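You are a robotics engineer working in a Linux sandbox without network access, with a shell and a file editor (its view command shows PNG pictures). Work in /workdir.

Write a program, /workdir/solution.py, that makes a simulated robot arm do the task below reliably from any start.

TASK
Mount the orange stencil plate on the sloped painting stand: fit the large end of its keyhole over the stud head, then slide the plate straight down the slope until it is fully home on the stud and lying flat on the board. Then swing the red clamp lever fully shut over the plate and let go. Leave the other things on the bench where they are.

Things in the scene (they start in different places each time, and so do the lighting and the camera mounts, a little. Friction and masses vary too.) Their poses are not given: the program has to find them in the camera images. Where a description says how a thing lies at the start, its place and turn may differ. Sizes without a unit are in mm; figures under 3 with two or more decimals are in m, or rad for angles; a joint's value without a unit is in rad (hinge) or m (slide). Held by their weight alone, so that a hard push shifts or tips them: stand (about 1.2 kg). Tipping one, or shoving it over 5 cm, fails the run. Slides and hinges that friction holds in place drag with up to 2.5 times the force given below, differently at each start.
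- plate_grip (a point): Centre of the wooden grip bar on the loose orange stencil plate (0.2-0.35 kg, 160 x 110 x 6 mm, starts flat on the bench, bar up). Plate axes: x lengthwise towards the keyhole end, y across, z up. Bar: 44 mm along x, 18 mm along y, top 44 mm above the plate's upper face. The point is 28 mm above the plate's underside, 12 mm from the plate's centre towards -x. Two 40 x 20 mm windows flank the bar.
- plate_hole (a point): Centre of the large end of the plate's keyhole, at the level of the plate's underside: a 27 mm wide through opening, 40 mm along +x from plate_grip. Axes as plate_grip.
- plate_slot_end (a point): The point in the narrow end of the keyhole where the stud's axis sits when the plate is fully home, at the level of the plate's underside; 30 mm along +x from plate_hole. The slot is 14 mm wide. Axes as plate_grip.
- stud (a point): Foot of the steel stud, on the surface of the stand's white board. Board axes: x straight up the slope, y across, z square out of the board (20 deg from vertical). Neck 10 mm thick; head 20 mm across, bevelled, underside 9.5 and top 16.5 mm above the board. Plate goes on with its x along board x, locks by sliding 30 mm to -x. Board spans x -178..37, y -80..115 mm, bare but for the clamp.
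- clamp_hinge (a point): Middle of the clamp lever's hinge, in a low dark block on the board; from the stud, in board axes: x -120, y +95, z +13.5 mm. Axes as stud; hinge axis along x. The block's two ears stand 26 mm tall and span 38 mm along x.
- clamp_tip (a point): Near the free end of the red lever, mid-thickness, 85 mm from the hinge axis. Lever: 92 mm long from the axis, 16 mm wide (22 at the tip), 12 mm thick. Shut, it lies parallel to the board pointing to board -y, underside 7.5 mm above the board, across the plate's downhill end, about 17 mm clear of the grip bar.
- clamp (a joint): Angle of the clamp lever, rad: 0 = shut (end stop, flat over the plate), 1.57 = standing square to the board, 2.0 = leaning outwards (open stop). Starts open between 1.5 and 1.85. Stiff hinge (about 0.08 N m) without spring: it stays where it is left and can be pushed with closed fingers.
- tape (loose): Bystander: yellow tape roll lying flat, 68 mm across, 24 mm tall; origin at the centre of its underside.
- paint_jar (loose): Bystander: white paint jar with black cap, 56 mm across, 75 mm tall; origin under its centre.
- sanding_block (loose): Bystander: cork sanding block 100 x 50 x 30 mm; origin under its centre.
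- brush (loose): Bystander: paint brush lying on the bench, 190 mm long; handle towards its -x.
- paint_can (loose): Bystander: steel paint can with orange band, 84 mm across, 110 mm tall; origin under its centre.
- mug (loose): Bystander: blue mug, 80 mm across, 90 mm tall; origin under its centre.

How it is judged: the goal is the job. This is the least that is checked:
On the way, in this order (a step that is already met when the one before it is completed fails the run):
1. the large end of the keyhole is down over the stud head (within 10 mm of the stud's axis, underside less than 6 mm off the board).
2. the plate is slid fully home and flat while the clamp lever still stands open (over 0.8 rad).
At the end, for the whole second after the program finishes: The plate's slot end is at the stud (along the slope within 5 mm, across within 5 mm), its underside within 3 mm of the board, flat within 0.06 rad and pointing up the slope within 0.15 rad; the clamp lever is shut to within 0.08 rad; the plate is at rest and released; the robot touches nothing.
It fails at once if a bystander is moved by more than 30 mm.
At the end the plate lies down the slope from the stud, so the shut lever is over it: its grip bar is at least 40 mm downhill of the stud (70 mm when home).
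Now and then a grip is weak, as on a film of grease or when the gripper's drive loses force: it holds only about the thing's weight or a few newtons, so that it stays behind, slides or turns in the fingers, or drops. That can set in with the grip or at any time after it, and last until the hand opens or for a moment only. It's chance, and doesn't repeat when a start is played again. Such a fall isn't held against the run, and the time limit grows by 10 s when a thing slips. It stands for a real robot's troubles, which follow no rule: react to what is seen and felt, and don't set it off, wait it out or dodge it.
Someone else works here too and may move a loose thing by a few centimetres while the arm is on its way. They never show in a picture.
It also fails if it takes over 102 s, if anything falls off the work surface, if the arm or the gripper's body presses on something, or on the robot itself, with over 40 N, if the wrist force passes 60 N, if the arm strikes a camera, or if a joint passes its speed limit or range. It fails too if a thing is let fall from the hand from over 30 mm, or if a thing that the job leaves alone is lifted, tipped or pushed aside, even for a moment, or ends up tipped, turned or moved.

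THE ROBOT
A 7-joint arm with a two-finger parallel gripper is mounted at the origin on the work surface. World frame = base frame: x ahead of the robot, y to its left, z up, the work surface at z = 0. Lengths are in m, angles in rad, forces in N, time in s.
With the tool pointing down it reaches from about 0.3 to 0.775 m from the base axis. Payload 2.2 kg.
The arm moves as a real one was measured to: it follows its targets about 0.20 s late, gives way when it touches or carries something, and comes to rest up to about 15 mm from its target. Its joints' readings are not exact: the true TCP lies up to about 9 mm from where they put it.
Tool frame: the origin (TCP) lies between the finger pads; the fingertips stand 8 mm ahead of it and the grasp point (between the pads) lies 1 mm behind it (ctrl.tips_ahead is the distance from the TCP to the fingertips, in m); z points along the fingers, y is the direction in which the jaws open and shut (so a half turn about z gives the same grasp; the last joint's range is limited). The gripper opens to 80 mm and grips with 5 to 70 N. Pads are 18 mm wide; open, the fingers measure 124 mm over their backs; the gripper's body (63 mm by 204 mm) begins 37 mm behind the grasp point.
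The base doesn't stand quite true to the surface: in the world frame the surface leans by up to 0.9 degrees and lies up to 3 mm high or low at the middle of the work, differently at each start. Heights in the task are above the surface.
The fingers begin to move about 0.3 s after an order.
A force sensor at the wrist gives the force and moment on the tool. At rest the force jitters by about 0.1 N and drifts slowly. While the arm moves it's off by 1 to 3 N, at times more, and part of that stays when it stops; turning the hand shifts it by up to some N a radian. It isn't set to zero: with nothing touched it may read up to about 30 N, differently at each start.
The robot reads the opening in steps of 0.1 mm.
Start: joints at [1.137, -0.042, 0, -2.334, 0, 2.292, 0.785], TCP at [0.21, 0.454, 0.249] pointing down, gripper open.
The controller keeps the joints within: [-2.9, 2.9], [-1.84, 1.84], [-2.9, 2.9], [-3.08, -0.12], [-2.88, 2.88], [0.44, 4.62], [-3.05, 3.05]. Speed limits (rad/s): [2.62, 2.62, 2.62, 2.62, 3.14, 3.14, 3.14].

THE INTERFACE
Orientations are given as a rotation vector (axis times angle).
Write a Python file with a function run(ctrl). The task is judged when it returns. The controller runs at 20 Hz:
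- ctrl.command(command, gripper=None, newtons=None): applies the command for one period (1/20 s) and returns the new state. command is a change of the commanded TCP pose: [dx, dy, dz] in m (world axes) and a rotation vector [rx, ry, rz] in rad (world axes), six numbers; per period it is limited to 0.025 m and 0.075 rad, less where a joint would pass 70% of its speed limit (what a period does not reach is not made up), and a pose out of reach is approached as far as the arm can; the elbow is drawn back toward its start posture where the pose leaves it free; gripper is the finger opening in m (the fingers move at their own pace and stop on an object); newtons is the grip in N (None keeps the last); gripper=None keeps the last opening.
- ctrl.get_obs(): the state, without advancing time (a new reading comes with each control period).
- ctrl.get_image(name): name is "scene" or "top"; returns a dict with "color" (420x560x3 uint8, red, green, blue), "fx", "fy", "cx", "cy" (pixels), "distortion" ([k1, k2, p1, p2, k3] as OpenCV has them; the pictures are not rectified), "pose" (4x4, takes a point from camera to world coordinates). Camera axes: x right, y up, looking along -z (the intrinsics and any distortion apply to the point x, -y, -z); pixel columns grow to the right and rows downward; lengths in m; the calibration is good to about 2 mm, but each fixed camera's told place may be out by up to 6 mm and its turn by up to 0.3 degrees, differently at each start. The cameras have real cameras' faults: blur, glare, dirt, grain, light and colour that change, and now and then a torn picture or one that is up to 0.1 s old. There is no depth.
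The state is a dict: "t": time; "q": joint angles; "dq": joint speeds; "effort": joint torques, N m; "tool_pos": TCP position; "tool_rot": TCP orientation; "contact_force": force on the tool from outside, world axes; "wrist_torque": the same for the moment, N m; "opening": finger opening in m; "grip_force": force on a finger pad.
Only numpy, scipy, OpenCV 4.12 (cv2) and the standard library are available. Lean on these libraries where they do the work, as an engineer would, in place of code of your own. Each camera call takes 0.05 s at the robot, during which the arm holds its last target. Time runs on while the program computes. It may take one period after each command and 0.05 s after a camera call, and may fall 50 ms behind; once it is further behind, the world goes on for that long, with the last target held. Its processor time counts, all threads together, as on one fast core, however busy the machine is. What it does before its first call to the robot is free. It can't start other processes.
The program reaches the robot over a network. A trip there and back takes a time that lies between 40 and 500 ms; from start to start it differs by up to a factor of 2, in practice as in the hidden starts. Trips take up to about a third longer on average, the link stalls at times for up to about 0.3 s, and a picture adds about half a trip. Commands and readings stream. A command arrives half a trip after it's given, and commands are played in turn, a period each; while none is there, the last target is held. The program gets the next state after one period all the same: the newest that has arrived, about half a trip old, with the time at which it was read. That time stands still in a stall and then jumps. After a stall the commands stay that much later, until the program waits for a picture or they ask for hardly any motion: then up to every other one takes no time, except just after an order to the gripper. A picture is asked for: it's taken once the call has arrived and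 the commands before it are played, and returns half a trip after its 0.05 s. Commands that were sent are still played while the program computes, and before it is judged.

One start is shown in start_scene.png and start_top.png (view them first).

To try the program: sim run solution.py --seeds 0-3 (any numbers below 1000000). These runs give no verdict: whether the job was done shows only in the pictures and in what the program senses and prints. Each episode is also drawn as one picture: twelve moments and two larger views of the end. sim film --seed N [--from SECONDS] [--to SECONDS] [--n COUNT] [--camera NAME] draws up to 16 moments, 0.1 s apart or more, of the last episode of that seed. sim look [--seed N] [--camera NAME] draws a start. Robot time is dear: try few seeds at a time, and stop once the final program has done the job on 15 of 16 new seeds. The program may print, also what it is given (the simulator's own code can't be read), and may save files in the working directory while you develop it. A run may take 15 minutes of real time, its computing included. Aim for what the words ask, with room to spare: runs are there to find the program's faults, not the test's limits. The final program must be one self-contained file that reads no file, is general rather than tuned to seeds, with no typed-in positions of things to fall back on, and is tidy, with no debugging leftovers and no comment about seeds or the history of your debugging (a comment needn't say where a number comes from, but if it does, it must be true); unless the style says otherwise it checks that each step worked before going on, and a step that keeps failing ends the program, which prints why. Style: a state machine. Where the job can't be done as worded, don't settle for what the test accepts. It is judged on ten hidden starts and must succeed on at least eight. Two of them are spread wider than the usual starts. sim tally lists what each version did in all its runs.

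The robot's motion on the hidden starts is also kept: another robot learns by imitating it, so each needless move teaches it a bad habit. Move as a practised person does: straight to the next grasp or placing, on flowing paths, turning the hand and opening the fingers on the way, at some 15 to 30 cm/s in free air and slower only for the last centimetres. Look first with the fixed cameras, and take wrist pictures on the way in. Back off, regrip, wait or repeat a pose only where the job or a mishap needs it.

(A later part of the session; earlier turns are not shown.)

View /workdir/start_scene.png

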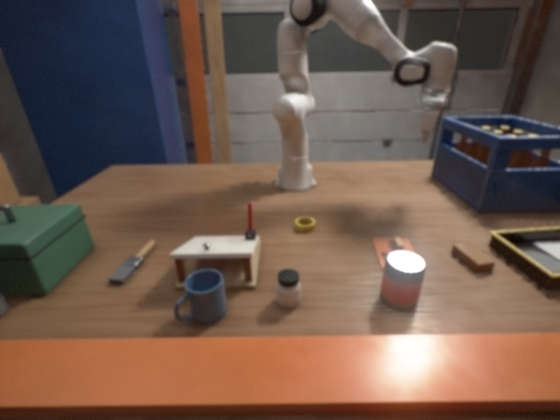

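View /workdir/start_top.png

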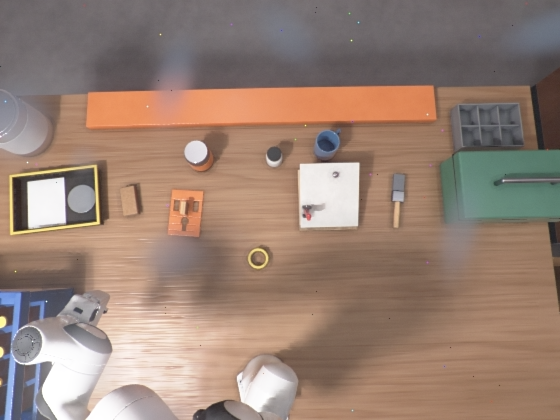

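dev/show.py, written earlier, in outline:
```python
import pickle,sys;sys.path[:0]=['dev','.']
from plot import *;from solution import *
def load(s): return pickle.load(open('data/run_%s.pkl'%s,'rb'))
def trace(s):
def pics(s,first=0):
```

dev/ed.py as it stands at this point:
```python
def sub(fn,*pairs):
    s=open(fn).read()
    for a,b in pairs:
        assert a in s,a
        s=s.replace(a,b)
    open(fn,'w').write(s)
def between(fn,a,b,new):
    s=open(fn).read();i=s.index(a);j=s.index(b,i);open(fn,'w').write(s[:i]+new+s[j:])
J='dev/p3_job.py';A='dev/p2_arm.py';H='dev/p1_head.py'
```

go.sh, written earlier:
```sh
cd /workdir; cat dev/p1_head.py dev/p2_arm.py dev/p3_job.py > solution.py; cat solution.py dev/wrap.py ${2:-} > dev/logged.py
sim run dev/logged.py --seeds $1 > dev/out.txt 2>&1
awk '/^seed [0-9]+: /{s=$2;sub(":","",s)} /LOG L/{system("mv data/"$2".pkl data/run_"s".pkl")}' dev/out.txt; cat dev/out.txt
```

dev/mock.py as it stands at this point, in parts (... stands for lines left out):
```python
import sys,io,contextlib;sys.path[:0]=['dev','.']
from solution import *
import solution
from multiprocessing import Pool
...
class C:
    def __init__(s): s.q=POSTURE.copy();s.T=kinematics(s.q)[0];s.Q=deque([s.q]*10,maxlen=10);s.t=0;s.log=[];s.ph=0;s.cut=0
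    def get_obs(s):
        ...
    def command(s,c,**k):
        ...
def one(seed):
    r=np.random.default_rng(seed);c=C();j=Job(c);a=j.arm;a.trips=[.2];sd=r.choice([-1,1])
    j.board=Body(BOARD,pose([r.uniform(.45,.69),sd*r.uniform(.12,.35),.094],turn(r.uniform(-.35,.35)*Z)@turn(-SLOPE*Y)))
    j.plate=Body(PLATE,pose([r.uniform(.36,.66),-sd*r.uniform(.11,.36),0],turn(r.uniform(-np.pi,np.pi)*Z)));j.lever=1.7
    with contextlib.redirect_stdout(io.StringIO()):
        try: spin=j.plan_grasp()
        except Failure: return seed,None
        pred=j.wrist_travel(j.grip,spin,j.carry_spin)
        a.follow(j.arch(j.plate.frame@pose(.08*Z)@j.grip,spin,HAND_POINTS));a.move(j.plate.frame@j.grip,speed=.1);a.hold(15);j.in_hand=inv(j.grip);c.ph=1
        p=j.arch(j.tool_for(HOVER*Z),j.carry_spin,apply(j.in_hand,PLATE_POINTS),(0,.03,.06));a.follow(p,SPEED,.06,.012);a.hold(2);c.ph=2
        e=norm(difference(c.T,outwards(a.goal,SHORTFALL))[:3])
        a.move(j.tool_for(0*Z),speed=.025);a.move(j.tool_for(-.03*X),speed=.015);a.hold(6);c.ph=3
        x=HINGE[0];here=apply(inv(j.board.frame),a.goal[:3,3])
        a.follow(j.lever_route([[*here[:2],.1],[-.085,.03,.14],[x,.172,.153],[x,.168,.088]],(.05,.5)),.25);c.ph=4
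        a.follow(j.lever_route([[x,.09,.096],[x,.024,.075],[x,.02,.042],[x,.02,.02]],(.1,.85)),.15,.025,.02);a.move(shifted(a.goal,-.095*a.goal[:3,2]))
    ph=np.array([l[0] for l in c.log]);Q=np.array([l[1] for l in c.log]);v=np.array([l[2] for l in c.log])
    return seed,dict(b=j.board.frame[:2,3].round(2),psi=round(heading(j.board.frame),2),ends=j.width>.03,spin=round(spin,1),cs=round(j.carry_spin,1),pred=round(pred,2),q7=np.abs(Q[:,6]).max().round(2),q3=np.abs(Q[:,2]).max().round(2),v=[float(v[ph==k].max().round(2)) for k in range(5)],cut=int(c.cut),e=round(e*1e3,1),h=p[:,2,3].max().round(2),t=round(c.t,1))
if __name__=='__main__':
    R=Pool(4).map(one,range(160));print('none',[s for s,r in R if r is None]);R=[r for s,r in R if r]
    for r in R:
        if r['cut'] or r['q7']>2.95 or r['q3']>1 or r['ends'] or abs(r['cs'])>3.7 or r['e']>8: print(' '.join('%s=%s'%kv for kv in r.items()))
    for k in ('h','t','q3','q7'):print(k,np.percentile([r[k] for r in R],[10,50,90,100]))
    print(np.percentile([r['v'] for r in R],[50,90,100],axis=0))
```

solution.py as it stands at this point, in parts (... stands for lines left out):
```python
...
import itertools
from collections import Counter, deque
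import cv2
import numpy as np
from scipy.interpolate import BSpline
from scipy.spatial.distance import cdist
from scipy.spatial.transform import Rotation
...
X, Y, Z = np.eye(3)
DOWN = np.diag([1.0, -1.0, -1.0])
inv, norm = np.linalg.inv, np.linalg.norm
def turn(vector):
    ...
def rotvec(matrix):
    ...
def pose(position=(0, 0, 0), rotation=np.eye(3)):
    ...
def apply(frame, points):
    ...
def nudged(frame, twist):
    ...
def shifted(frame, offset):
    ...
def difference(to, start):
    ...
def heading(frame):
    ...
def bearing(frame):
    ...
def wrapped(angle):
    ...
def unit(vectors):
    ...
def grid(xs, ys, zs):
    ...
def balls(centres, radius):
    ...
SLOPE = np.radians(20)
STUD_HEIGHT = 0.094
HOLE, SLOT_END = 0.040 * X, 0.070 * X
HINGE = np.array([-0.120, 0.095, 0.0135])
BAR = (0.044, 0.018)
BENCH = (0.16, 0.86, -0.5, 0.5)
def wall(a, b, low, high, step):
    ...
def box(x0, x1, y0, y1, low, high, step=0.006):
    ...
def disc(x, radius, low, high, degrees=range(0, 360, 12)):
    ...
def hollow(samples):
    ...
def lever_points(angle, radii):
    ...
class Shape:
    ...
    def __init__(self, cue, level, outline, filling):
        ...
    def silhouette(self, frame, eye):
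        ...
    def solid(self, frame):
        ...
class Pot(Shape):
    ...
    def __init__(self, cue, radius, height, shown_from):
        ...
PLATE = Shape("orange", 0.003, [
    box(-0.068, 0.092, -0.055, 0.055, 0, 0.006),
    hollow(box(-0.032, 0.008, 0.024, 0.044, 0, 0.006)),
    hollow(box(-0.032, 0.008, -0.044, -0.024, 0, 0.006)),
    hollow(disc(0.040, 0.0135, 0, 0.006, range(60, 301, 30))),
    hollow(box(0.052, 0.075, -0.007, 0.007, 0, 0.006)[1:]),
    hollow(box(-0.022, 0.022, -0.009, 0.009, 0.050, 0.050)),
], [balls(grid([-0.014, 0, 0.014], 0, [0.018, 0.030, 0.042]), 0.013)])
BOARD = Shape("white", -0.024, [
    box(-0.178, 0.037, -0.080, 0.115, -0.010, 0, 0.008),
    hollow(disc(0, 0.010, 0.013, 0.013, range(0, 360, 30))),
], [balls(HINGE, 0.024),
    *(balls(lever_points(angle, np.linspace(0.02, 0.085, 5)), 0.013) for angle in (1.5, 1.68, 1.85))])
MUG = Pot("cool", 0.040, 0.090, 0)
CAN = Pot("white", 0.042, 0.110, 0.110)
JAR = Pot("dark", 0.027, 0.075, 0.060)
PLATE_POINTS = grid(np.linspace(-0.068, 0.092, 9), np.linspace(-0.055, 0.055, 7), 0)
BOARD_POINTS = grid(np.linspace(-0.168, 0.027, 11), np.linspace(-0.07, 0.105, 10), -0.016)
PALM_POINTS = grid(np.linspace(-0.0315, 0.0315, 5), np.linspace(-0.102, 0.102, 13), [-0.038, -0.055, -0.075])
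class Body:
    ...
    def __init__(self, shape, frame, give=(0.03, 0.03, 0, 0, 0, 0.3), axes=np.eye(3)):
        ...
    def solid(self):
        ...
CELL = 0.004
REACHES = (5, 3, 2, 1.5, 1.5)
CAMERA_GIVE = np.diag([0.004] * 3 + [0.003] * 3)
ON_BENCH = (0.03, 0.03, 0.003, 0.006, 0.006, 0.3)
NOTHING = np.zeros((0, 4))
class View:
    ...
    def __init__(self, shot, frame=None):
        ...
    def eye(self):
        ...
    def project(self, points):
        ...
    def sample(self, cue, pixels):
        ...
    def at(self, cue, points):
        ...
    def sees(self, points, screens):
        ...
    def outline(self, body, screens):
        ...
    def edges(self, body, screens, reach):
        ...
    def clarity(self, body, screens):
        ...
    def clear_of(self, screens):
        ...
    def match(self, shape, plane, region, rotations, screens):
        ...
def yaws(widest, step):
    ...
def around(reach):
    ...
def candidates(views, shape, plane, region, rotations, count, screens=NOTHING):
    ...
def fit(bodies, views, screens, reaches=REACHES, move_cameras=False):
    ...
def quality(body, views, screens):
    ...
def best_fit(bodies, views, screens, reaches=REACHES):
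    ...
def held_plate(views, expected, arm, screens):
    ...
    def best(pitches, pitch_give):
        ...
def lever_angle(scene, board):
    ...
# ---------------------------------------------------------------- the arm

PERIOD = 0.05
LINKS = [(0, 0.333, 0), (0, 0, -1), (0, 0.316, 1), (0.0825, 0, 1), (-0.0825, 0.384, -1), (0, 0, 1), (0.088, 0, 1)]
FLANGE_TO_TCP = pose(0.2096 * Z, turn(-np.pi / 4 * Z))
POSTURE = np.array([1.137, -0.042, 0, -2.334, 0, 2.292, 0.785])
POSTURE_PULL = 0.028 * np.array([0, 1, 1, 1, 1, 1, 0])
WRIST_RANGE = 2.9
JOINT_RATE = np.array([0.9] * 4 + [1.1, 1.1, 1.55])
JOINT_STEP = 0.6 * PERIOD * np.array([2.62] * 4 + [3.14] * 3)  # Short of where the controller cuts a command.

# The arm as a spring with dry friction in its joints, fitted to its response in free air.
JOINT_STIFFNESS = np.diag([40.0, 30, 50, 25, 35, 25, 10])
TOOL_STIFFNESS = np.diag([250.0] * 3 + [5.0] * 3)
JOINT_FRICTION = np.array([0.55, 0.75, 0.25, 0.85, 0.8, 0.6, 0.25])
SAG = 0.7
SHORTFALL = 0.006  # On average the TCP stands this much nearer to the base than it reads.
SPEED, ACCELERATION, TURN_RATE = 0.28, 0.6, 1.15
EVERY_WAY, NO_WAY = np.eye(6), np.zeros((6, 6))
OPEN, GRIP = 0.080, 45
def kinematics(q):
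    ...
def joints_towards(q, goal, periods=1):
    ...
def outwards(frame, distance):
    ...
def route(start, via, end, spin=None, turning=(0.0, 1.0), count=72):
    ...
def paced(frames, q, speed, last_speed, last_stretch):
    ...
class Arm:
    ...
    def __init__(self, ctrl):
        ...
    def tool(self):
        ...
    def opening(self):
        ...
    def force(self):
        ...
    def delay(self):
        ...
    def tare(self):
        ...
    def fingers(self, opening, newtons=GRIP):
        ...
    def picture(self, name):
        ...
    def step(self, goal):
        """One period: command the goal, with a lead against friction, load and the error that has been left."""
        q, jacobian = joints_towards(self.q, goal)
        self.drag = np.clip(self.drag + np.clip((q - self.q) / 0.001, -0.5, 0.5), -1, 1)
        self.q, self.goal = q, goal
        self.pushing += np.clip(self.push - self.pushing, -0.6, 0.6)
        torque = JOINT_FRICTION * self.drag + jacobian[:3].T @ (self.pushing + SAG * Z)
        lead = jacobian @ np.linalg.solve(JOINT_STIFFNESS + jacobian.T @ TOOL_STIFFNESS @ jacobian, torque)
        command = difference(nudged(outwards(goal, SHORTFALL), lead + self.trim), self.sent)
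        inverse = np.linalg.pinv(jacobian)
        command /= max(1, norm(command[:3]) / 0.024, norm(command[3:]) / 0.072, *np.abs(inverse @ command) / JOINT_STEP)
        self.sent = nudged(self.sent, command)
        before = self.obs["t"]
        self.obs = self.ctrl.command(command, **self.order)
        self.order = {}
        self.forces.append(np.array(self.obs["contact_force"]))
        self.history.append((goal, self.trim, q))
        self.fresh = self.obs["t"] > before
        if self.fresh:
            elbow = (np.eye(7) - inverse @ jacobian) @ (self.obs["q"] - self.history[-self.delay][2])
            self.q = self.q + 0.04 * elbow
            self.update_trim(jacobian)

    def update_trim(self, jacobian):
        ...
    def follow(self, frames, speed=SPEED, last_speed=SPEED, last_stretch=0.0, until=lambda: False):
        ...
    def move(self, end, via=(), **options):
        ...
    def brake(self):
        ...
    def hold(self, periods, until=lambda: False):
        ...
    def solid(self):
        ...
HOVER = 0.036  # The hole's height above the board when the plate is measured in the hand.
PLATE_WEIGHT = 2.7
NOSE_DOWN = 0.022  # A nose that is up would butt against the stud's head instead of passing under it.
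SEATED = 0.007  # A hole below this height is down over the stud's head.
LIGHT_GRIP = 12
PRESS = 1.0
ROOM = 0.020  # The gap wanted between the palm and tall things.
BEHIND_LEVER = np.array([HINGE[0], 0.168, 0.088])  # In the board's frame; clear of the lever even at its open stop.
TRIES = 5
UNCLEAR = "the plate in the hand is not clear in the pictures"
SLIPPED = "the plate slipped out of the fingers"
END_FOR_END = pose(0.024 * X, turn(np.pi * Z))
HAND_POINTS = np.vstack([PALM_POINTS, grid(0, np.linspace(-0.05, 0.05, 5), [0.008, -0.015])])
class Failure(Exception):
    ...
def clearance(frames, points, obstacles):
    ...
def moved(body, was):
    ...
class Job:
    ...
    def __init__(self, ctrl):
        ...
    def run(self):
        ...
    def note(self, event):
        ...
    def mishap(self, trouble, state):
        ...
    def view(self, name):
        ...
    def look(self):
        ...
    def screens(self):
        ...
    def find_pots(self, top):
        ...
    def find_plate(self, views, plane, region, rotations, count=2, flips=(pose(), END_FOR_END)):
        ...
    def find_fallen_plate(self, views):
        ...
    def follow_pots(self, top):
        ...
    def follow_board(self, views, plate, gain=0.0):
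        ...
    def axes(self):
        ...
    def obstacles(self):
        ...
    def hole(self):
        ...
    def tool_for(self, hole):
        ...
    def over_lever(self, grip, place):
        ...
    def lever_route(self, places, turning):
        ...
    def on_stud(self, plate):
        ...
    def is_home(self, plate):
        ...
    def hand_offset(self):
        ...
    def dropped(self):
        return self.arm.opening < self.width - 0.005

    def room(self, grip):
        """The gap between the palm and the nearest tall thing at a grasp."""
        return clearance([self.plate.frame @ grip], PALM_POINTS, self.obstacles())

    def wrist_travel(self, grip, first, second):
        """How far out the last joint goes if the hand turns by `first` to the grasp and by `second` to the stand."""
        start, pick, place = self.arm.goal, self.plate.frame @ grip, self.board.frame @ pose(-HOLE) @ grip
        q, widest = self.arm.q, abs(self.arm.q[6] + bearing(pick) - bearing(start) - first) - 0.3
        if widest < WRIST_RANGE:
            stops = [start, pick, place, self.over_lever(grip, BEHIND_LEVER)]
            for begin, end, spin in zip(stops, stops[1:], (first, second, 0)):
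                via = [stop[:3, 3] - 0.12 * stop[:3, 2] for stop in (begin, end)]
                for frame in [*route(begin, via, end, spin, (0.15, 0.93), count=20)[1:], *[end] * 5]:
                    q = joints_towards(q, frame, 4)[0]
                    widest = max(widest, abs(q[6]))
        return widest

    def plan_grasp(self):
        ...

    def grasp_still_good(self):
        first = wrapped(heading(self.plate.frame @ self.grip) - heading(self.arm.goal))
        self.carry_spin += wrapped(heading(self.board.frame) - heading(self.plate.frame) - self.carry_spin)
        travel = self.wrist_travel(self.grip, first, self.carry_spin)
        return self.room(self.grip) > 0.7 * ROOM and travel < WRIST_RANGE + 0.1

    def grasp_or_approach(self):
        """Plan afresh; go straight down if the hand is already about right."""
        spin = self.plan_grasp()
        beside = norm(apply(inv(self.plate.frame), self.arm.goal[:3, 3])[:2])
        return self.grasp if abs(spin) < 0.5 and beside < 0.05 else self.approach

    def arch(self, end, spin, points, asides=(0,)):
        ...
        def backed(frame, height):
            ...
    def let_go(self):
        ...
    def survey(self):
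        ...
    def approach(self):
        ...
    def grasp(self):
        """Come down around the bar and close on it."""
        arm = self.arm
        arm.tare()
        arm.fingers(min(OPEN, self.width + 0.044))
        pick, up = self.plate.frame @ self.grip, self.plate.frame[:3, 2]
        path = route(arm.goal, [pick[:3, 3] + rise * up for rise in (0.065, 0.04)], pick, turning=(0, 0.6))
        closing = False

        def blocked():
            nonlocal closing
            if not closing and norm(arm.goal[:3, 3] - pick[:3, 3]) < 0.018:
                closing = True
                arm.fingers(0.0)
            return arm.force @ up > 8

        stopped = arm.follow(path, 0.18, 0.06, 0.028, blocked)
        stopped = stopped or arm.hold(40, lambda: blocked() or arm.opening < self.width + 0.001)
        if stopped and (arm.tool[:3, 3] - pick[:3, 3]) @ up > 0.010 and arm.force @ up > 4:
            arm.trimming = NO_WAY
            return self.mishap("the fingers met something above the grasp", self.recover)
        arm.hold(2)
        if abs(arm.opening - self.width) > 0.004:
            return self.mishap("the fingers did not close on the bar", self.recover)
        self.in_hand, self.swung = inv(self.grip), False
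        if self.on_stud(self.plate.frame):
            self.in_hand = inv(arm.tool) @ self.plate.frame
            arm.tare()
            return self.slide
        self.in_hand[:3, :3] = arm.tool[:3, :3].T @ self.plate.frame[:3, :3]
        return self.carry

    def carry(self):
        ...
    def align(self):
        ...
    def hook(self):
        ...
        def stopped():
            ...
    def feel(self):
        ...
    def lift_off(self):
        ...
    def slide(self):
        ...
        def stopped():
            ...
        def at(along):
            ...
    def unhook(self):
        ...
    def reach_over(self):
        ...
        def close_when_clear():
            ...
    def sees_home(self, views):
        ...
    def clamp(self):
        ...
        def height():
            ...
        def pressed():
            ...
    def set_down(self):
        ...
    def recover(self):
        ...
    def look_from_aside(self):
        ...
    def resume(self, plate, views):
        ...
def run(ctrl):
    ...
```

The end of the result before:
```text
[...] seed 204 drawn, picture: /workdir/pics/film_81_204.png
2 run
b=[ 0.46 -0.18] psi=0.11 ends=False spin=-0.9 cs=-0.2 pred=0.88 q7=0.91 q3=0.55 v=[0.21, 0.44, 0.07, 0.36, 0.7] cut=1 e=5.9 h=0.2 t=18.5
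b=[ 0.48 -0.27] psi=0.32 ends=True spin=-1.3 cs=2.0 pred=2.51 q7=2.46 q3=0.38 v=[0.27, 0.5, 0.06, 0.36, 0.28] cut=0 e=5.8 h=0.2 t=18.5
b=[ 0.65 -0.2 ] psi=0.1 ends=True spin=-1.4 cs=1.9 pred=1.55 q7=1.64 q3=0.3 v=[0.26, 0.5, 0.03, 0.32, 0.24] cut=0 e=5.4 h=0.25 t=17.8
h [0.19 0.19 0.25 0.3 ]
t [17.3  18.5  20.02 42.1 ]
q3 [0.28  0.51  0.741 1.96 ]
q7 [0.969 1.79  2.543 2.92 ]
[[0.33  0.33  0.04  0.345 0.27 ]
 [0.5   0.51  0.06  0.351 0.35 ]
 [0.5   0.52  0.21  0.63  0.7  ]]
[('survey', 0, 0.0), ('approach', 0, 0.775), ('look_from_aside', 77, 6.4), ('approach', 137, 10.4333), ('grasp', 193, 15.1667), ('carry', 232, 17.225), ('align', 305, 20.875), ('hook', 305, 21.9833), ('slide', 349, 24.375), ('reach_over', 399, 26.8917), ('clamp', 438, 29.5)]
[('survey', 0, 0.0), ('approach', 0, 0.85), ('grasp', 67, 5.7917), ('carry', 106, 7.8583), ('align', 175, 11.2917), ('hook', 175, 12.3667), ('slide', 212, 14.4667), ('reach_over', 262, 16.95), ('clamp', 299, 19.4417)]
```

```bash
cd /workdir && python dev/mock.py | head -12; python - <<'E'
import sys;sys.path[:0]=['dev','.']
from show import *
np.set_printoptions(precision=3,suppress=True,linewidth=200)
for s in (203,204):
    L=load(s);E=L['end'];ev=L['ev'];k=[i for i,e in enumerate(ev) if e[0]=='clamp'][0];B=E['board'];Bi=inv(B)
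    for i in range(ev[k][1]-2,ev[k][1]+44,2):
        g,_,t,o,z=L['steps'][i];print(i,round(o['t'],2),apply(Bi,g[:3,3])-E['offset'],apply(Bi,outwards(pose(o['tool_pos']),-SHORTFALL)[:3,3])-E['offset'],(np.array(o['contact_force'])-z)@B[:3,:3])
E
```

```text
none []
b=[0.46 0.12] psi=0.24 ends=False spin=0.4 cs=-1.3 pred=1.36 q7=1.3 q3=1.96 v=[0.34, 0.51, 0.21, 0.63, 0.7] cut=21 e=5.7 h=0.19 t=42.1
b=[ 0.46 -0.13] psi=0.34 ends=False spin=1.8 cs=-2.6 pred=1.83 q7=1.82 q3=0.36 v=[0.5, 0.29, 0.06, 0.36, 0.7] cut=3 e=5.7 h=0.19 t=22.9
b=[ 0.65 -0.27] psi=0.09 ends=False spin=2.8 cs=-3.9 pred=2.85 q7=2.8 q3=0.31 v=[0.5, 0.28, 0.05, 0.3, 0.23] cut=0 e=5.9 h=0.2 t=20.2
b=[ 0.46 -0.18] psi=0.11 ends=False spin=-0.9 cs=-0.2 pred=0.88 q7=0.91 q3=0.55 v=[0.21, 0.44, 0.07, 0.36, 0.7] cut=1 e=5.9 h=0.2 t=18.5
b=[ 0.48 -0.27] psi=0.32 ends=True spin=-1.3 cs=2.0 pred=2.51 q7=2.46 q3=0.38 v=[0.27, 0.5, 0.06, 0.36, 0.28] cut=0 e=5.8 h=0.2 t=18.5
b=[ 0.65 -0.2 ] psi=0.1 ends=True spin=-1.4 cs=1.9 pred=1.55 q7=1.64 q3=0.3 v=[0.26, 0.5, 0.03, 0.32, 0.24] cut=0 e=5.4 h=0.25 t=17.8
h [0.19 0.19 0.25 0.3 ]
t [17.3  18.5  20.02 42.1 ]
q3 [0.28  0.51  0.741 1.96 ]
q7 [0.969 1.79  2.543 2.92 ]
[[0.33  0.33  0.04  0.345 0.27 ]
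436 28.79 [-0.12   0.168  0.088] [-0.116  0.126  0.147] [0.568 1.67  4.04 ]
438 29.66 [-0.12   0.168  0.088] [-0.121  0.166  0.084] [ 0.249 -0.432 -0.142]
440 29.75 [-0.12   0.165  0.088] [-0.121  0.166  0.085] [ 0.261 -0.548 -0.466]
442 29.87 [-0.12   0.158  0.089] [-0.121  0.166  0.085] [ 0.23  -0.455 -0.418]
444 29.93 [-0.12   0.145  0.09 ] [-0.121  0.166  0.085] [ 0.285 -0.379 -0.545]
446 30.06 [-0.12   0.13   0.091] [-0.121  0.166  0.085] [ 0.188 -0.466 -0.399]
448 30.17 [-0.12   0.115  0.091] [-0.121  0.166  0.085] [ 0.305  0.162 -0.213]
450 30.27 [-0.12  0.1   0.09] [-0.12   0.163  0.084] [-0.212  0.437 -0.3  ]
452 30.37 [-0.12   0.085  0.089] [-0.119  0.157  0.083] [-0.239  0.458 -0.191]
454 30.46 [-0.12   0.071  0.086] [-0.117  0.148  0.082] [-0.02  -0.258  0.181]
456 30.56 [-0.12   0.056  0.081] [-0.114  0.137  0.082] [-0.848  4.096  3.442]
458 30.66 [-0.12   0.043  0.075] [-0.114  0.127  0.084] [0.703 3.206 1.562]
460 30.75 [-0.12   0.032  0.065] [-0.114  0.116  0.085] [0.37  2.666 3.439]
462 30.87 [-0.12   0.025  0.053] [-0.114  0.099  0.084] [-0.777  2.386  1.615]
464 30.95 [-0.12   0.022  0.043] [-0.114  0.085  0.081] [-0.625  2.833  0.958]
466 31.04 [-0.12   0.021  0.039] [-0.115  0.071  0.076] [ 0.68   4.536 -0.196]
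468 31.17 [-0.12   0.021  0.036] [-0.116  0.052  0.067] [1.347 3.279 0.904]
470 31.27 [-0.12   0.021  0.033] [-0.117  0.04   0.058] [0.692 2.211 0.654]
472 31.36 [-0.12   0.021  0.031] [-0.118  0.031  0.05 ] [1.213 0.617 0.924]
474 31.45 [-0.12   0.02   0.028] [-0.119  0.027  0.044] [0.403 2.079 1.997]
476 31.57 [-0.12   0.02   0.026] [-0.119  0.025  0.039] [1.582 1.854 1.809]
478 31.66 [-0.12   0.02   0.023] [-0.119  0.024  0.037] [1.644 1.884 2.621]
480 31.74 [-0.12   0.02   0.021] [-0.12   0.024  0.035] [1.772 1.389 2.178]
297 18.77 [-0.12   0.168  0.088] [-0.115  0.125  0.147] [2.427 0.207 3.182]
299 19.57 [-0.12   0.168  0.088] [-0.122  0.167  0.086] [-0.236  0.344  0.14 ]
301 19.67 [-0.12   0.165  0.088] [-0.122  0.168  0.087] [ 0.105 -0.557  0.617]
303 19.76 [-0.12   0.158  0.089] [-0.122  0.168  0.087] [ 0.321 -0.809  0.483]
305 19.88 [-0.12   0.145  0.09 ] [-0.122  0.168  0.087] [ 0.051 -0.802  0.371]
307 19.98 [-0.12   0.13   0.091] [-0.122  0.168  0.087] [ 0.122 -0.672  0.367]
309 20.08 [-0.12   0.115  0.091] [-0.122  0.168  0.087] [ 0.386 -0.661  0.301]
311 20.18 [-0.12  0.1   0.09] [-0.121  0.166  0.086] [0.092 0.163 0.169]
313 20.26 [-0.12   0.085  0.089] [-0.12   0.161  0.085] [0.566 0.013 0.332]
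315 20.33 [-0.12   0.071  0.086] [-0.118  0.154  0.085] [0.793 0.053 0.376]
317 20.46 [-0.12   0.056  0.081] [-0.115  0.14   0.084] [0.123 0.173 0.509]
319 20.57 [-0.12   0.043  0.075] [-0.115  0.127  0.085] [0.466 2.436 1.566]
321 20.66 [-0.12   0.032  0.065] [-0.114  0.117  0.087] [0.06  0.892 2.107]
323 20.78 [-0.12   0.025  0.053] [-0.114  0.1    0.086] [0.328 1.973 0.756]
325 20.88 [-0.12   0.022  0.043] [-0.114  0.086  0.083] [-0.388  4.739  0.325]
327 20.97 [-0.12   0.021  0.039] [-0.115  0.073  0.078] [-0.722  4.392  0.695]
329 21.03 [-0.12   0.021  0.036] [-0.116  0.063  0.074] [0.72  3.189 1.132]
331 21.18 [-0.12   0.021  0.033] [-0.117  0.043  0.061] [0.747 3.83  1.174]
333 21.28 [-0.12   0.021  0.031] [-0.117  0.034  0.053] [1.246 1.98  1.745]
335 21.37 [-0.12   0.02   0.028] [-0.117  0.03   0.048] [-0.629  1.499  2.247]
337 21.48 [-0.12   0.02   0.026] [-0.117  0.028  0.043] [1.083 2.345 3.061]
339 21.56 [-0.12   0.02   0.023] [-0.117  0.027  0.041] [1.236 2.685 3.239]
341 21.67 [-0.12   0.02   0.021] [-0.117  0.027  0.04 ] [1.094 0.037 6.975]
```

```bash
cd /workdir && cat dev/p1_head.py dev/p2_arm.py dev/p3_job.py | cmp - solution.py; md5sum solution.py && sim run solution.py --seeds 300-307
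```

```text
6d816770085f1c7101ccad4ee043e8d5  solution.py
seed 300: ran (31.38 s, 2.17 s of it while the program computed)
  peaks (forces smoothed over 0.04 s; joint_speed as a share of its limit): {'wrist_N': 14.72, 'joint_speed': 0.5}; upsets: ['plate was moved 15 mm at 3.3 s']
  printed:
    4.7 s: the plate has been moved
    7.9 s: the plate slipped out of the fingers
    30.0 s: the plate is home and the lever is shut
seed 301: ran (7.07 s, 1.07 s of it while the program computed)
  peaks (forces smoothed over 0.04 s; joint_speed as a share of its limit): {'wrist_N': 1.1, 'joint_speed': 0.21}; upsets: ['plate was moved 23 mm at 3.9 s']
  printed:
    5.5 s: the plate has been moved
    Stopped: no grasp has room for the hand and keeps the wrist within its range
seed 302: ran (24.32 s, 1.19 s of it while the program computed)
  peaks (forces smoothed over 0.04 s; joint_speed as a share of its limit): {'wrist_N': 14.06, 'joint_speed': 0.49}; upsets: ['plate was moved 35 mm at 3.8 s']
  printed:
    5.3 s: the plate has been moved
    22.9 s: the plate is home and the lever is shut
seed 303: ran (22.15 s, 1.3 s of it while the program computed)
  peaks (forces smoothed over 0.04 s; joint_speed as a share of its limit): {'wrist_N': 18.77, 'joint_speed': 0.35}
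  printed:
    20.8 s: the plate is home and the lever is shut
seed 304: ran (24.38 s, 1.24 s of it while the program computed)
  peaks (forces smoothed over 0.04 s; joint_speed as a share of its limit): {'wrist_N': 14.3, 'joint_speed': 0.37}
  printed:
    23.0 s: the plate is home and the lever is shut
seed 305: ran (24.28 s, 1.3 s of it while the program computed)
  peaks (forces smoothed over 0.04 s; joint_speed as a share of its limit): {'wrist_N': 18.57, 'joint_speed': 0.51}; upsets: ['plate was moved 32 mm at 3.2 s']
  printed:
    5.0 s: the plate has been moved
    22.9 s: the plate is home and the lever is shut
seed 306: ran (23.11 s, 1.38 s of it while the program computed)
  peaks (forces smoothed over 0.04 s; joint_speed as a share of its limit): {'wrist_N': 13.27, 'joint_speed': 0.49}; upsets: ['plate was moved 31 mm at 2.9 s']
  printed:
    4.4 s: the plate has been moved
    21.7 s: the plate is home and the lever is shut
seed 307: ran (24.16 s, 1.24 s of it while the program computed)
  peaks (forces smoothed over 0.04 s; joint_speed as a share of its limit): {'wrist_N': 13.7, 'joint_speed': 0.5}
  printed:
    22.7 s: the plate is home and the lever is shut
seed 300 drawn, picture: /workdir/pics/film_89_300.png
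seed 301 drawn, picture: /workdir/pics/film_89_301.png
seed 302 drawn, picture: /workdir/pics/film_89_302.png
seed 303 drawn, picture: /workdir/pics/film_89_303.png
seed 304 drawn, picture: /workdir/pics/film_89_304.png
seed 305 drawn, picture: /workdir/pics/film_89_305.png
seed 306 drawn, picture: /workdir/pics/film_89_306.png
seed 307 drawn, picture: /workdir/pics/film_89_307.png
8 run
```

View /workdir/pics/film_89_301.png

```bash
cd /workdir && bash dev/go.sh 301 dev/inj_p.py
```

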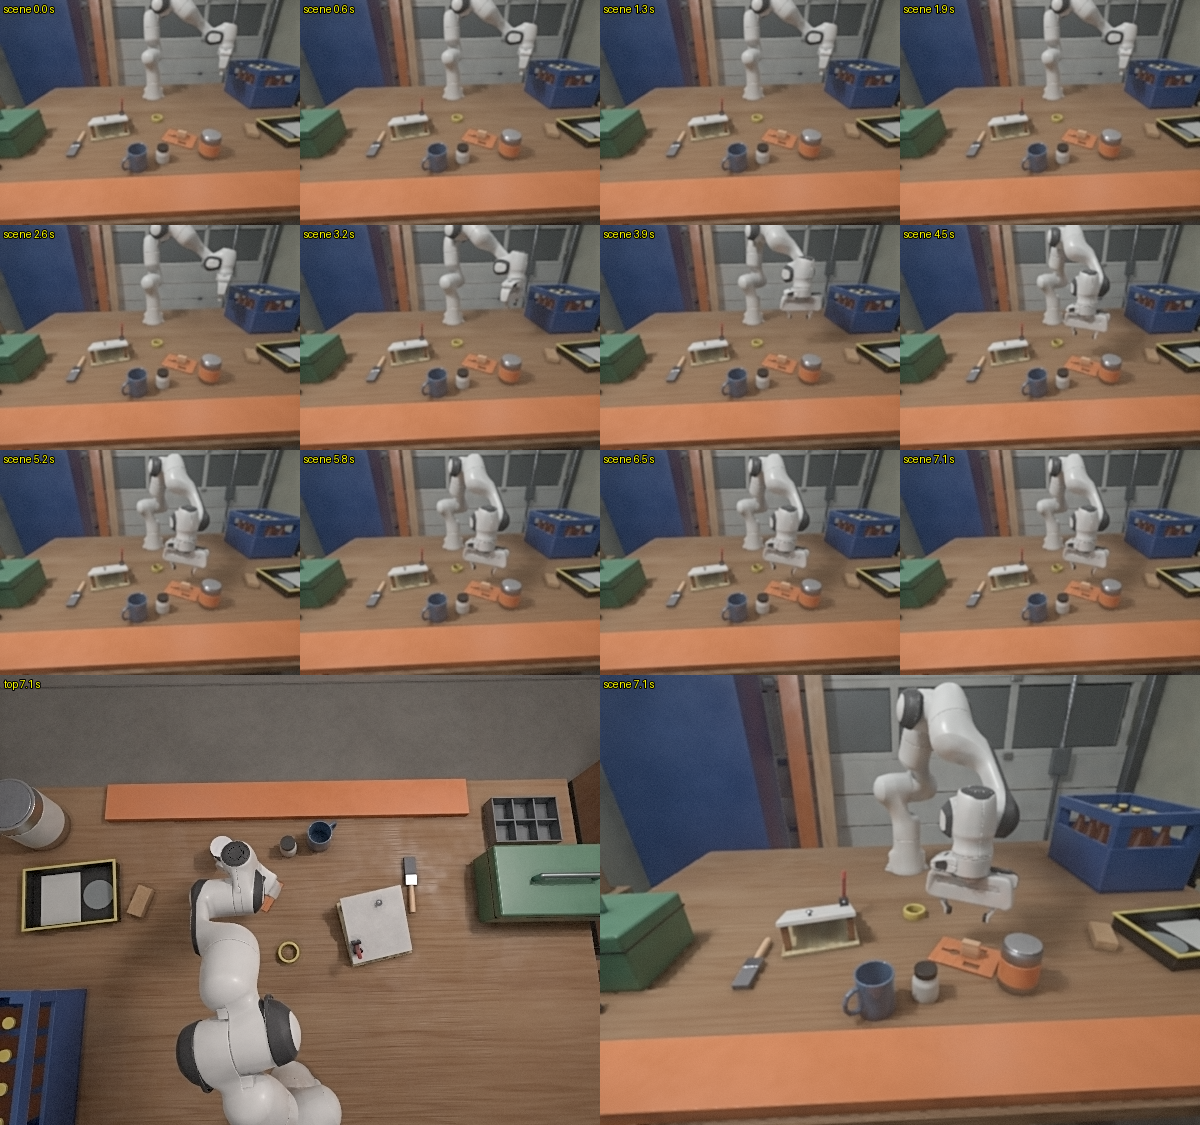

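```text
seed 301: ran (7.06 s, 1.02 s of it while the program computed)
  peaks (forces smoothed over 0.04 s; joint_speed as a share of its limit): {'wrist_N': 1.11, 'joint_speed': 0.21}; upsets: ['plate was moved 23 mm at 3.9 s']
  printed:
    > 0.0 survey
    > 0.9 approach
    room [np.float64(0.05), np.float64(0.003), np.float64(0.05), np.float64(0.003)] [array([0.7337, 0.1958]), array([ 0.7956, -0.1261]), array([ 0.7513, -0.011 ])] [ 0.6125  0.11   -0.0006] -2.095308345064434
    grasp 0.044 -1.6615128939170207 2.3112375272737467
    5.5 s: the plate has been moved
    room [np.float64(0.042), np.float64(-0.019), np.float64(0.042), np.float64(-0.019)] [array([0.7337, 0.1958]), array([ 0.7956, -0.1261]), array([ 0.7513, -0.011 ])] [ 0.6326  0.1216 -0.0005] -2.104889799730934
    Stopped: no grasp has room for the hand and keeps the wrist within its range
    LOG L223570787
seed 301 drawn, picture: /workdir/pics/film_90_301.png
1 run
```

```bash
cd /workdir && python - <<'E'
import sys
sys.path.insert(0,'dev')
from ed import *
sub(A,("WRIST_RANGE = 2.9\n","WRIST_STOP = 2.98  # The last joint is kept within this, short of its limit.\n"),
('''        q, jacobian = joints_towards(self.q, goal)
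        self.drag''','''        q, jacobian = joints_towards(self.q, goal)
        excess = q[6] - np.clip(q[6], -WRIST_STOP, WRIST_STOP)
        q[6], goal = q[6] - excess, goal @ pose(rotation=turn(-excess * Z))
        self.drag'''))
between(J,"    def wrist_travel","    def grasp_or_approach",'''    def wrist_strain(self, grip, first, second):
        """A cost for nearing the wrist's stop if the hand turns by `first` to the grasp and by `second` to the stand.

        Beyond the stop the hand falls short of its heading. At the grasp a little of that does no harm, as the
        closing jaws turn the plate; at the stand the plate would lie askew.
        """
        start, pick, place = self.arm.goal, self.plate.frame @ grip, self.board.frame @ pose(-HOLE) @ grip
        q, angles = self.arm.q, []
        if abs(q[6] + bearing(pick) - bearing(start) - first) > 3.5:
            return np.inf
        for begin, end, spin in ((start, pick, first), (pick, place, second)):
            via = [stop[:3, 3] - 0.12 * stop[:3, 2] for stop in (begin, end)]
            for frame in [*route(begin, via, end, spin, (0.15, 0.93), count=20)[1:], *[end] * 5]:
                q = joints_towards(q, frame, 4)[0]
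            angles.append(abs(q[6]) - WRIST_STOP)
        return (np.interp(angles[0], [-0.08, 0.04, 0.22], [0, 1.5, 8], right=np.inf)
                + np.interp(angles[1], [-0.08, 0.04], [0, 2], right=np.inf))

    def plan_grasp(self):
        """Choose the grasp: room for the palm, wrist within range, least turning. Returns the turn to get there."""
        plate = self.plate.frame
        shortest = wrapped(heading(self.board.frame) - heading(plate))
        options = []
        for quarter in range(4):
            by_ends = quarter % 2
            grip = pose([0, 0, 0.038] if by_ends else [0.005, 0, 0.036], turn(quarter * np.pi / 2 * Z) @ DOWN)
            cost = 4 * by_ends + np.interp(self.room(grip), [0, ROOM], [16, 0], left=np.inf)
            for first in wrapped(heading(plate @ grip) - heading(self.arm.goal)) + np.array([-2, 0, 2]) * np.pi:
                for second in (shortest, shortest - np.copysign(2 * np.pi, shortest)):
                    options.append((cost + 0.5 * abs(first) + abs(second), grip, first, second, BAR[1 - by_ends]))
        least, choice = np.inf, None
        for cost, grip, first, second, width in sorted(options, key=lambda option: option[0]):
            if cost < least:
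                cost += self.wrist_strain(grip, first, second)
            if cost < least:
                least, choice = cost, (grip, first, second, width)
        if choice is None:
            raise Failure("no grasp has room for the hand and keeps the wrist within its range")
        self.grip, spin, self.carry_spin, self.width = choice
        return spin

    def grasp_still_good(self):
        first = wrapped(heading(self.plate.frame @ self.grip) - heading(self.arm.goal))
        self.carry_spin += wrapped(heading(self.board.frame) - heading(self.plate.frame) - self.carry_spin)
        return self.room(self.grip) > 0.7 * ROOM and self.wrist_strain(self.grip, first, self.carry_spin) < np.inf

''')
sub(J,("        self.in_hand[:3, :3] = arm.tool[:3, :3].T @ self.plate.frame[:3, :3]\n",
"""        squared = turn(difference(arm.tool, pick)[5] * Z) @ self.plate.frame[:3, :3]  # The jaws turn the bar their way.
        self.in_hand[:3, :3] = arm.tool[:3, :3].T @ squared
"""))
s=open('dev/mock.py').read()
s=s.replace("pred=j.wrist_travel(j.grip,spin,j.carry_spin)","pred=j.wrist_strain(j.grip,spin,j.carry_spin)").replace("r['q7']>2.95","r['q7']>2.9").replace("range(160)","range(600)").replace("r.uniform(.45,.69)","r.uniform(.48,.69)")
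s=s.replace("        e=norm(difference(c.T,outwards(a.goal,SHORTFALL))[:3])","        e=norm(difference(c.T,outwards(a.goal,SHORTFALL))[:3]);yaw=difference(c.T,p[-1])[5]").replace("pred=round(pred,2)","pred=round(pred,2),yaw=round(yaw,3)")
open('dev/mock.py','w').write(s)
E
cat dev/p1_head.py dev/p2_arm.py dev/p3_job.py > solution.py; grep -n "WRIST_RANGE\|wrist_travel" solution.py; OMP_NUM_THREADS=1 python dev/mock.py
```

```text
none []
b=[ 0.49 -0.13] psi=0.34 ends=False spin=-1.3 cs=-2.6 pred=0.0 yaw=0.0 q7=3.27 q3=0.34 v=[0.25, 0.29, 0.05, 0.35, 0.33] cut=0 e=5.7 h=0.19 t=19.9
b=[ 0.64 -0.27] psi=0.15 ends=False spin=-1.1 cs=-3.0 pred=0.0 yaw=0.0 q7=3.21 q3=0.35 v=[0.24, 0.23, 0.05, 0.3, 0.23] cut=0 e=5.7 h=0.2 t=18.2
b=[ 0.69 -0.17] psi=0.0 ends=False spin=1.2 cs=0.8 pred=0.0 yaw=0.0 q7=2.92 q3=0.41 v=[0.5, 0.49, 0.03, 0.33, 0.23] cut=0 e=6.0 h=0.26 t=17.3
b=[ 0.66 -0.27] psi=0.09 ends=False spin=-0.3 cs=-3.9 pred=0.57 yaw=0.0 q7=3.32 q3=0.31 v=[0.31, 0.28, 0.05, 0.3, 0.22] cut=0 e=5.9 h=0.2 t=19.2
b=[ 0.59 -0.28] psi=0.12 ends=False spin=-1.1 cs=-3.0 pred=0.0 yaw=0.0 q7=3.19 q3=0.34 v=[0.21, 0.24, 0.05, 0.35, 0.25] cut=0 e=5.9 h=0.2 t=18.2
b=[ 0.5 -0.2] psi=-0.12 ends=False spin=-0.9 cs=-3.5 pred=0.0 yaw=0.099 q7=3.69 q3=0.42 v=[0.24, 0.32, 0.05, 0.35, 0.45] cut=0 e=5.5 h=0.25 t=20.0
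b=[ 0.57 -0.24] psi=0.33 ends=False spin=-0.9 cs=-3.0 pred=0.0 yaw=0.0 q7=3.02 q3=0.36 v=[0.22, 0.24, 0.06, 0.34, 0.26] cut=0 e=5.7 h=0.2 t=18.0
b=[0.58 0.22] psi=-0.07 ends=False spin=1.5 cs=-2.7 pred=0.0 yaw=-0.0 q7=2.78 q3=1.01 v=[0.46, 0.51, 0.04, 0.33, 0.26] cut=0 e=5.4 h=0.19 t=20.0
b=[ 0.5  -0.27] psi=0.32 ends=False spin=-2.8 cs=2.0 pred=0.29 yaw=0.0 q7=2.97 q3=0.29 v=[0.3, 0.5, 0.04, 0.35, 0.27] cut=0 e=5.8 h=0.2 t=19.5
b=[ 0.64 -0.27] psi=0.04 ends=False spin=-0.5 cs=2.5 pred=1.33 yaw=-0.011 q7=3.05 q3=0.28 v=[0.22, 0.51, 0.03, 0.32, 0.23] cut=0 e=5.9 h=0.2 t=18.2
b=[ 0.65 -0.2 ] psi=0.1 ends=False spin=0.2 cs=-4.4 pred=1.25 yaw=0.038 q7=3.36 q3=0.32 v=[0.27, 0.29, 0.05, 0.32, 0.24] cut=0 e=5.4 h=0.25 t=19.1
b=[ 0.49 -0.31] psi=0.21 ends=False spin=-0.6 cs=-3.5 pred=0.0 yaw=0.0 q7=3.05 q3=0.37 v=[0.21, 0.27, 0.06, 0.35, 0.27] cut=0 e=5.8 h=0.2 t=18.9
b=[ 0.62 -0.25] psi=-0.2 ends=False spin=0.7 cs=1.1 pred=0.0 yaw=0.0 q7=2.93 q3=0.5 v=[0.49, 0.49, 0.05, 0.34, 0.25] cut=0 e=6.0 h=0.3 t=17.2
b=[ 0.59 -0.2 ] psi=-0.08 ends=False spin=-1.0 cs=2.9 pred=0.0 yaw=-0.001 q7=3.0 q3=0.3 v=[0.2, 0.5, 0.03, 0.34, 0.27] cut=0 e=5.7 h=0.25 t=18.4
b=[ 0.51 -0.23] psi=0.23 ends=False spin=0.1 cs=-4.1 pred=0.0 yaw=0.0 q7=3.18 q3=0.41 v=[0.25, 0.33, 0.05, 0.35, 0.28] cut=0 e=5.9 h=0.2 t=19.3
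b=[ 0.5 -0.3] psi=-0.14 ends=False spin=-0.1 cs=-4.3 pred=0.0 yaw=0.0 q7=3.55 q3=0.34 v=[0.21, 0.3, 0.06, 0.47, 0.31] cut=0 e=5.8 h=0.2 t=20.1
b=[ 0.57 -0.29] psi=0.3 ends=False spin=-0.6 cs=-3.3 pred=0.0 yaw=0.0 q7=3.0 q3=0.35 v=[0.2, 0.31, 0.05, 0.33, 0.25] cut=0 e=5.9 h=0.2 t=18.4
b=[ 0.59 -0.23] psi=0.06 ends=False spin=-0.2 cs=-4.0 pred=0.0 yaw=0.0 q7=3.29 q3=0.34 v=[0.22, 0.29, 0.05, 0.34, 0.25] cut=0 e=5.9 h=0.2 t=19.1
b=[ 0.54 -0.23] psi=0.2 ends=False spin=-1.2 cs=-2.9 pred=0.0 yaw=0.0 q7=3.13 q3=0.3 v=[0.2, 0.29, 0.05, 0.35, 0.27] cut=0 e=5.8 h=0.2 t=18.2
b=[ 0.57 -0.13] psi=0.28 ends=False spin=-1.4 cs=-2.6 pred=0.0 yaw=0.0 q7=3.23 q3=0.32 v=[0.25, 0.23, 0.05, 0.36, 0.25] cut=0 e=5.9 h=0.2 t=18.5
b=[ 0.54 -0.31] psi=0.34 ends=False spin=-0.9 cs=-3.1 pred=0.0 yaw=0.0 q7=2.98 q3=0.4 v=[0.21, 0.23, 0.06, 0.34, 0.25] cut=0 e=5.6 h=0.2 t=18.1
b=[ 0.6  -0.15] psi=-0.04 ends=False spin=-1.1 cs=3.0 pred=0.0 yaw=0.0 q7=2.94 q3=0.35 v=[0.24, 0.5, 0.04, 0.34, 0.27] cut=0 e=5.5 h=0.25 t=18.4
b=[ 0.55 -0.29] psi=-0.05 ends=False spin=-0.7 cs=-3.6 pred=0.0 yaw=0.0 q7=3.3 q3=0.31 v=[0.19, 0.28, 0.05, 0.35, 0.28] cut=0 e=5.3 h=0.25 t=18.8
b=[0.69 0.34] psi=-0.32 ends=False spin=-1.1 cs=2.7 pred=0.0 yaw=-0.0 q7=1.42 q3=0.51 v=[0.35, 0.23, 0.05, 0.7, 0.7] cut=109 e=5.5 h=0.19 t=25.2
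b=[ 0.58 -0.3 ] psi=0.06 ends=False spin=-0.3 cs=-3.9 pred=0.0 yaw=0.0 q7=3.21 q3=0.36 v=[0.22, 0.27, 0.05, 0.35, 0.25] cut=0 e=5.8 h=0.2 t=19.0
b=[ 0.69 -0.35] psi=-0.02 ends=False spin=-2.9 cs=1.7 pred=0.04 yaw=0.0 q7=2.98 q3=0.4 v=[0.3, 0.5, 0.04, 0.31, 0.21] cut=0 e=6.0 h=0.3 t=19.0
b=[ 0.59 -0.27] psi=0.11 ends=False spin=-0.4 cs=-3.8 pred=0.0 yaw=0.0 q7=3.2 q3=0.36 v=[0.2, 0.25, 0.05, 0.35, 0.25] cut=0 e=5.7 h=0.2 t=18.6
b=[ 0.6  -0.32] psi=-0.22 ends=False spin=1.0 cs=0.8 pred=0.0 yaw=0.0 q7=2.95 q3=0.18 v=[0.48, 0.44, 0.03, 0.33, 0.24] cut=0 e=5.8 h=0.23 t=18.0
b=[ 0.61 -0.22] psi=0.3 ends=False spin=-0.8 cs=-3.2 pred=0.0 yaw=0.0 q7=3.1 q3=0.33 v=[0.21, 0.24, 0.05, 0.33, 0.25] cut=0 e=5.8 h=0.2 t=18.3
b=[ 0.52 -0.2 ] psi=0.3 ends=False spin=-0.5 cs=-3.5 pred=0.0 yaw=0.0 q7=3.16 q3=0.34 v=[0.27, 0.27, 0.05, 0.35, 0.28] cut=0 e=6.0 h=0.2 t=19.2
b=[ 0.6  -0.27] psi=0.14 ends=False spin=-1.2 cs=-2.9 pred=0.0 yaw=0.0 q7=3.18 q3=0.37 v=[0.26, 0.24, 0.05, 0.35, 0.25] cut=0 e=5.7 h=0.2 t=18.0
b=[ 0.58 -0.3 ] psi=-0.07 ends=False spin=-0.5 cs=-3.9 pred=0.08 yaw=0.0 q7=3.32 q3=0.34 v=[0.21, 0.29, 0.05, 0.31, 0.25] cut=0 e=5.9 h=0.2 t=19.1
b=[ 0.52 -0.35] psi=0.22 ends=False spin=-0.5 cs=-3.6 pred=0.0 yaw=0.0 q7=2.99 q3=0.34 v=[0.19, 0.28, 0.06, 0.34, 0.25] cut=0 e=5.7 h=0.2 t=18.6
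b=[ 0.61 -0.25] psi=-0.13 ends=False spin=-0.9 cs=2.8 pred=0.0 yaw=0.0 q7=2.93 q3=0.23 v=[0.22, 0.5, 0.03, 0.34, 0.25] cut=0 e=5.4 h=0.25 t=18.4
b=[ 0.67 -0.33] psi=0.25 ends=False spin=-2.7 cs=1.9 pred=0.0 yaw=0.0 q7=2.91 q3=0.3 v=[0.31, 0.5, 0.03, 0.34, 0.21] cut=0 e=5.5 h=0.23 t=19.0
b=[ 0.56 -0.3 ] psi=-0.22 ends=False spin=-1.0 cs=2.7 pred=0.0 yaw=0.0 q7=2.97 q3=0.22 v=[0.27, 0.51, 0.03, 0.34, 0.26] cut=0 e=5.8 h=0.23 t=19.0
b=[ 0.49 -0.29] psi=0.17 ends=False spin=-1.1 cs=-3.0 pred=0.0 yaw=0.0 q7=3.11 q3=0.33 v=[0.25, 0.25, 0.05, 0.35, 0.28] cut=0 e=6.0 h=0.2 t=18.9
b=[ 0.62 -0.29] psi=-0.04 ends=False spin=-0.1 cs=-4.3 pred=1.61 yaw=0.05 q7=3.4 q3=0.38 v=[0.23, 0.33, 0.04, 0.32, 0.24] cut=0 e=5.6 h=0.27 t=19.4
b=[ 0.59 -0.31] psi=0.24 ends=False spin=-0.3 cs=-3.8 pred=0.0 yaw=0.0 q7=3.04 q3=0.34 v=[0.21, 0.29, 0.05, 0.31, 0.24] cut=0 e=5.8 h=0.2 t=18.9
b=[ 0.65 -0.31] psi=0.19 ends=False spin=-3.1 cs=2.1 pred=0.27 yaw=0.0 q7=2.98 q3=0.21 v=[0.29, 0.5, 0.02, 0.3, 0.22] cut=0 e=5.7 h=0.23 t=19.2
b=[ 0.68 -0.27] psi=0.24 ends=False spin=-1.0 cs=-3.0 pred=0.0 yaw=0.0 q7=3.2 q3=0.3 v=[0.21, 0.26, 0.05, 0.3, 0.22] cut=0 e=5.9 h=0.2 t=18.3
b=[ 0.59 -0.22] psi=0.11 ends=False spin=-1.1 cs=-3.1 pred=0.0 yaw=0.0 q7=3.27 q3=0.35 v=[0.26, 0.25, 0.05, 0.35, 0.26] cut=0 e=5.7 h=0.21 t=18.7
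b=[ 0.49 -0.24] psi=0.15 ends=False spin=-3.0 cs=2.0 pred=0.58 yaw=0.0 q7=2.99 q3=0.3 v=[0.3, 0.5, 0.05, 0.35, 0.29] cut=0 e=5.8 h=0.2 t=19.6
b=[ 0.52 -0.28] psi=0.27 ends=False spin=0.0 cs=-4.0 pred=0.0 yaw=0.0 q7=3.03 q3=0.36 v=[0.21, 0.29, 0.06, 0.35, 0.27] cut=0 e=5.8 h=0.2 t=19.2
b=[ 0.57 -0.31] psi=-0.07 ends=False spin=-1.2 cs=-3.1 pred=0.2 yaw=0.0 q7=3.31 q3=0.33 v=[0.21, 0.27, 0.05, 0.32, 0.25] cut=0 e=5.9 h=0.2 t=18.5
b=[ 0.49 -0.28] psi=0.27 ends=False spin=-1.5 cs=-2.5 pred=0.0 yaw=0.0 q7=3.05 q3=0.38 v=[0.22, 0.23, 0.06, 0.35, 0.28] cut=0 e=5.8 h=0.2 t=18.2
b=[ 0.63 -0.34] psi=0.2 ends=False spin=-0.2 cs=-3.8 pred=0.0 yaw=0.0 q7=3.09 q3=0.36 v=[0.2, 0.33, 0.05, 0.32, 0.22] cut=0 e=5.5 h=0.25 t=19.0
b=[ 0.49 -0.21] psi=0.22 ends=False spin=0.1 cs=-4.2 pred=0.0 yaw=0.0 q7=3.25 q3=0.31 v=[0.25, 0.32, 0.05, 0.35, 0.28] cut=0 e=5.7 h=0.2 t=20.0
b=[ 0.48 -0.29] psi=-0.02 ends=False spin=-1.4 cs=-2.9 pred=0.0 yaw=0.0 q7=3.34 q3=0.38 v=[0.24, 0.29, 0.06, 0.35, 0.3] cut=0 e=5.7 h=0.2 t=19.6
b=[ 0.56 -0.19] psi=-0.15 ends=False spin=0.6 cs=1.2 pred=0.29 yaw=0.0 q7=2.98 q3=0.47 v=[0.46, 0.5, 0.05, 0.35, 0.28] cut=0 e=5.6 h=0.25 t=17.3
b=[ 0.65 -0.27] psi=0.01 ends=False spin=-0.3 cs=2.3 pred=1.01 yaw=-0.012 q7=3.03 q3=0.2 v=[0.22, 0.5, 0.03, 0.32, 0.23] cut=0 e=5.6 h=0.23 t=18.0
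b=[ 0.57 -0.21] psi=-0.17 ends=False spin=-0.3 cs=2.1 pred=0.0 yaw=0.0 q7=2.98 q3=0.48 v=[0.19, 0.5, 0.05, 0.35, 0.27] cut=0 e=5.7 h=0.25 t=17.9
b=[ 0.53 -0.3 ] psi=0.25 ends=False spin=0.4 cs=-4.4 pred=0.0 yaw=0.0 q7=3.01 q3=0.33 v=[0.38, 0.28, 0.05, 0.35, 0.26] cut=0 e=5.6 h=0.2 t=19.1
b=[ 0.67 -0.12] psi=0.05 ends=False spin=1.5 cs=0.5 pred=0.0 yaw=0.0 q7=2.95 q3=0.37 v=[0.5, 0.45, 0.04, 0.34, 0.24] cut=0 e=6.0 h=0.26 t=17.5
b=[ 0.57 -0.17] psi=-0.06 ends=True spin=-1.6 cs=2.0 pred=0.0 yaw=0.0 q7=1.68 q3=0.5 v=[0.25, 0.5, 0.06, 0.34, 0.27] cut=0 e=5.8 h=0.25 t=18.2
b=[ 0.5  -0.34] psi=0.31 ends=False spin=-1.3 cs=-2.7 pred=0.0 yaw=0.0 q7=2.98 q3=0.39 v=[0.24, 0.21, 0.06, 0.34, 0.26] cut=0 e=5.7 h=0.2 t=18.4
b=[ 0.69 -0.2 ] psi=0.06 ends=False spin=0.7 cs=1.3 pred=0.0 yaw=0.0 q7=2.94 q3=0.28 v=[0.41, 0.5, 0.03, 0.33, 0.23] cut=0 e=5.8 h=0.23 t=17.2
b=[ 0.54 -0.26] psi=-0.23 ends=False spin=1.0 cs=0.8 pred=0.44 yaw=0.0 q7=2.95 q3=0.25 v=[0.47, 0.5, 0.03, 0.35, 0.28] cut=0 e=5.9 h=0.2 t=17.4
b=[ 0.53 -0.18] psi=0.11 ends=False spin=-1.1 cs=-3.1 pred=0.0 yaw=0.0 q7=3.49 q3=0.31 v=[0.2, 0.26, 0.05, 0.36, 0.37] cut=0 e=5.9 h=0.2 t=20.1
b=[ 0.57 -0.28] psi=-0.16 ends=False spin=-1.4 cs=3.2 pred=0.0 yaw=0.0 q7=2.92 q3=0.28 v=[0.29, 0.52, 0.03, 0.34, 0.26] cut=0 e=5.9 h=0.2 t=19.0
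b=[ 0.48 -0.13] psi=0.15 ends=False spin=0.1 cs=2.1 pred=1.7 yaw=-0.076 q7=3.78 q3=0.92 v=[0.23, 0.54, 0.15, 0.34, 0.7] cut=1 e=5.9 h=0.2 t=21.3
b=[ 0.51 -0.25] psi=-0.25 ends=False spin=-3.0 cs=1.6 pred=0.0 yaw=0.0 q7=2.98 q3=0.53 v=[0.3, 0.51, 0.06, 0.34, 0.29] cut=0 e=5.8 h=0.25 t=19.4
b=[ 0.64 -0.18] psi=0.08 ends=False spin=0.3 cs=1.8 pred=1.71 yaw=-0.033 q7=3.08 q3=0.24 v=[0.32, 0.5, 0.03, 0.33, 0.25] cut=0 e=5.5 h=0.25 t=17.4
b=[ 0.69 -0.24] psi=0.27 ends=False spin=0.0 cs=-4.0 pred=0.0 yaw=0.0 q7=3.2 q3=0.33 v=[0.2, 0.28, 0.05, 0.3, 0.22] cut=0 e=5.8 h=0.2 t=18.8
b=[ 0.49 -0.18] psi=0.06 ends=False spin=-0.2 cs=-4.0 pred=0.0 yaw=0.0 q7=3.51 q3=0.3 v=[0.21, 0.31, 0.05, 0.36, 0.45] cut=0 e=5.9 h=0.2 t=22.4
h [0.19 0.19 0.25 0.31]
t [17.3 18.4 19.5 25.2]
q3 [0.27  0.475 0.741 1.01 ]
q7 [0.969 1.89  2.92  3.78 ]
[[0.32  0.335 0.03  0.34  0.26 ]
 [0.5   0.51  0.05  0.35  0.31 ]
 [0.51  0.54  0.15  0.7   0.7  ]]
```

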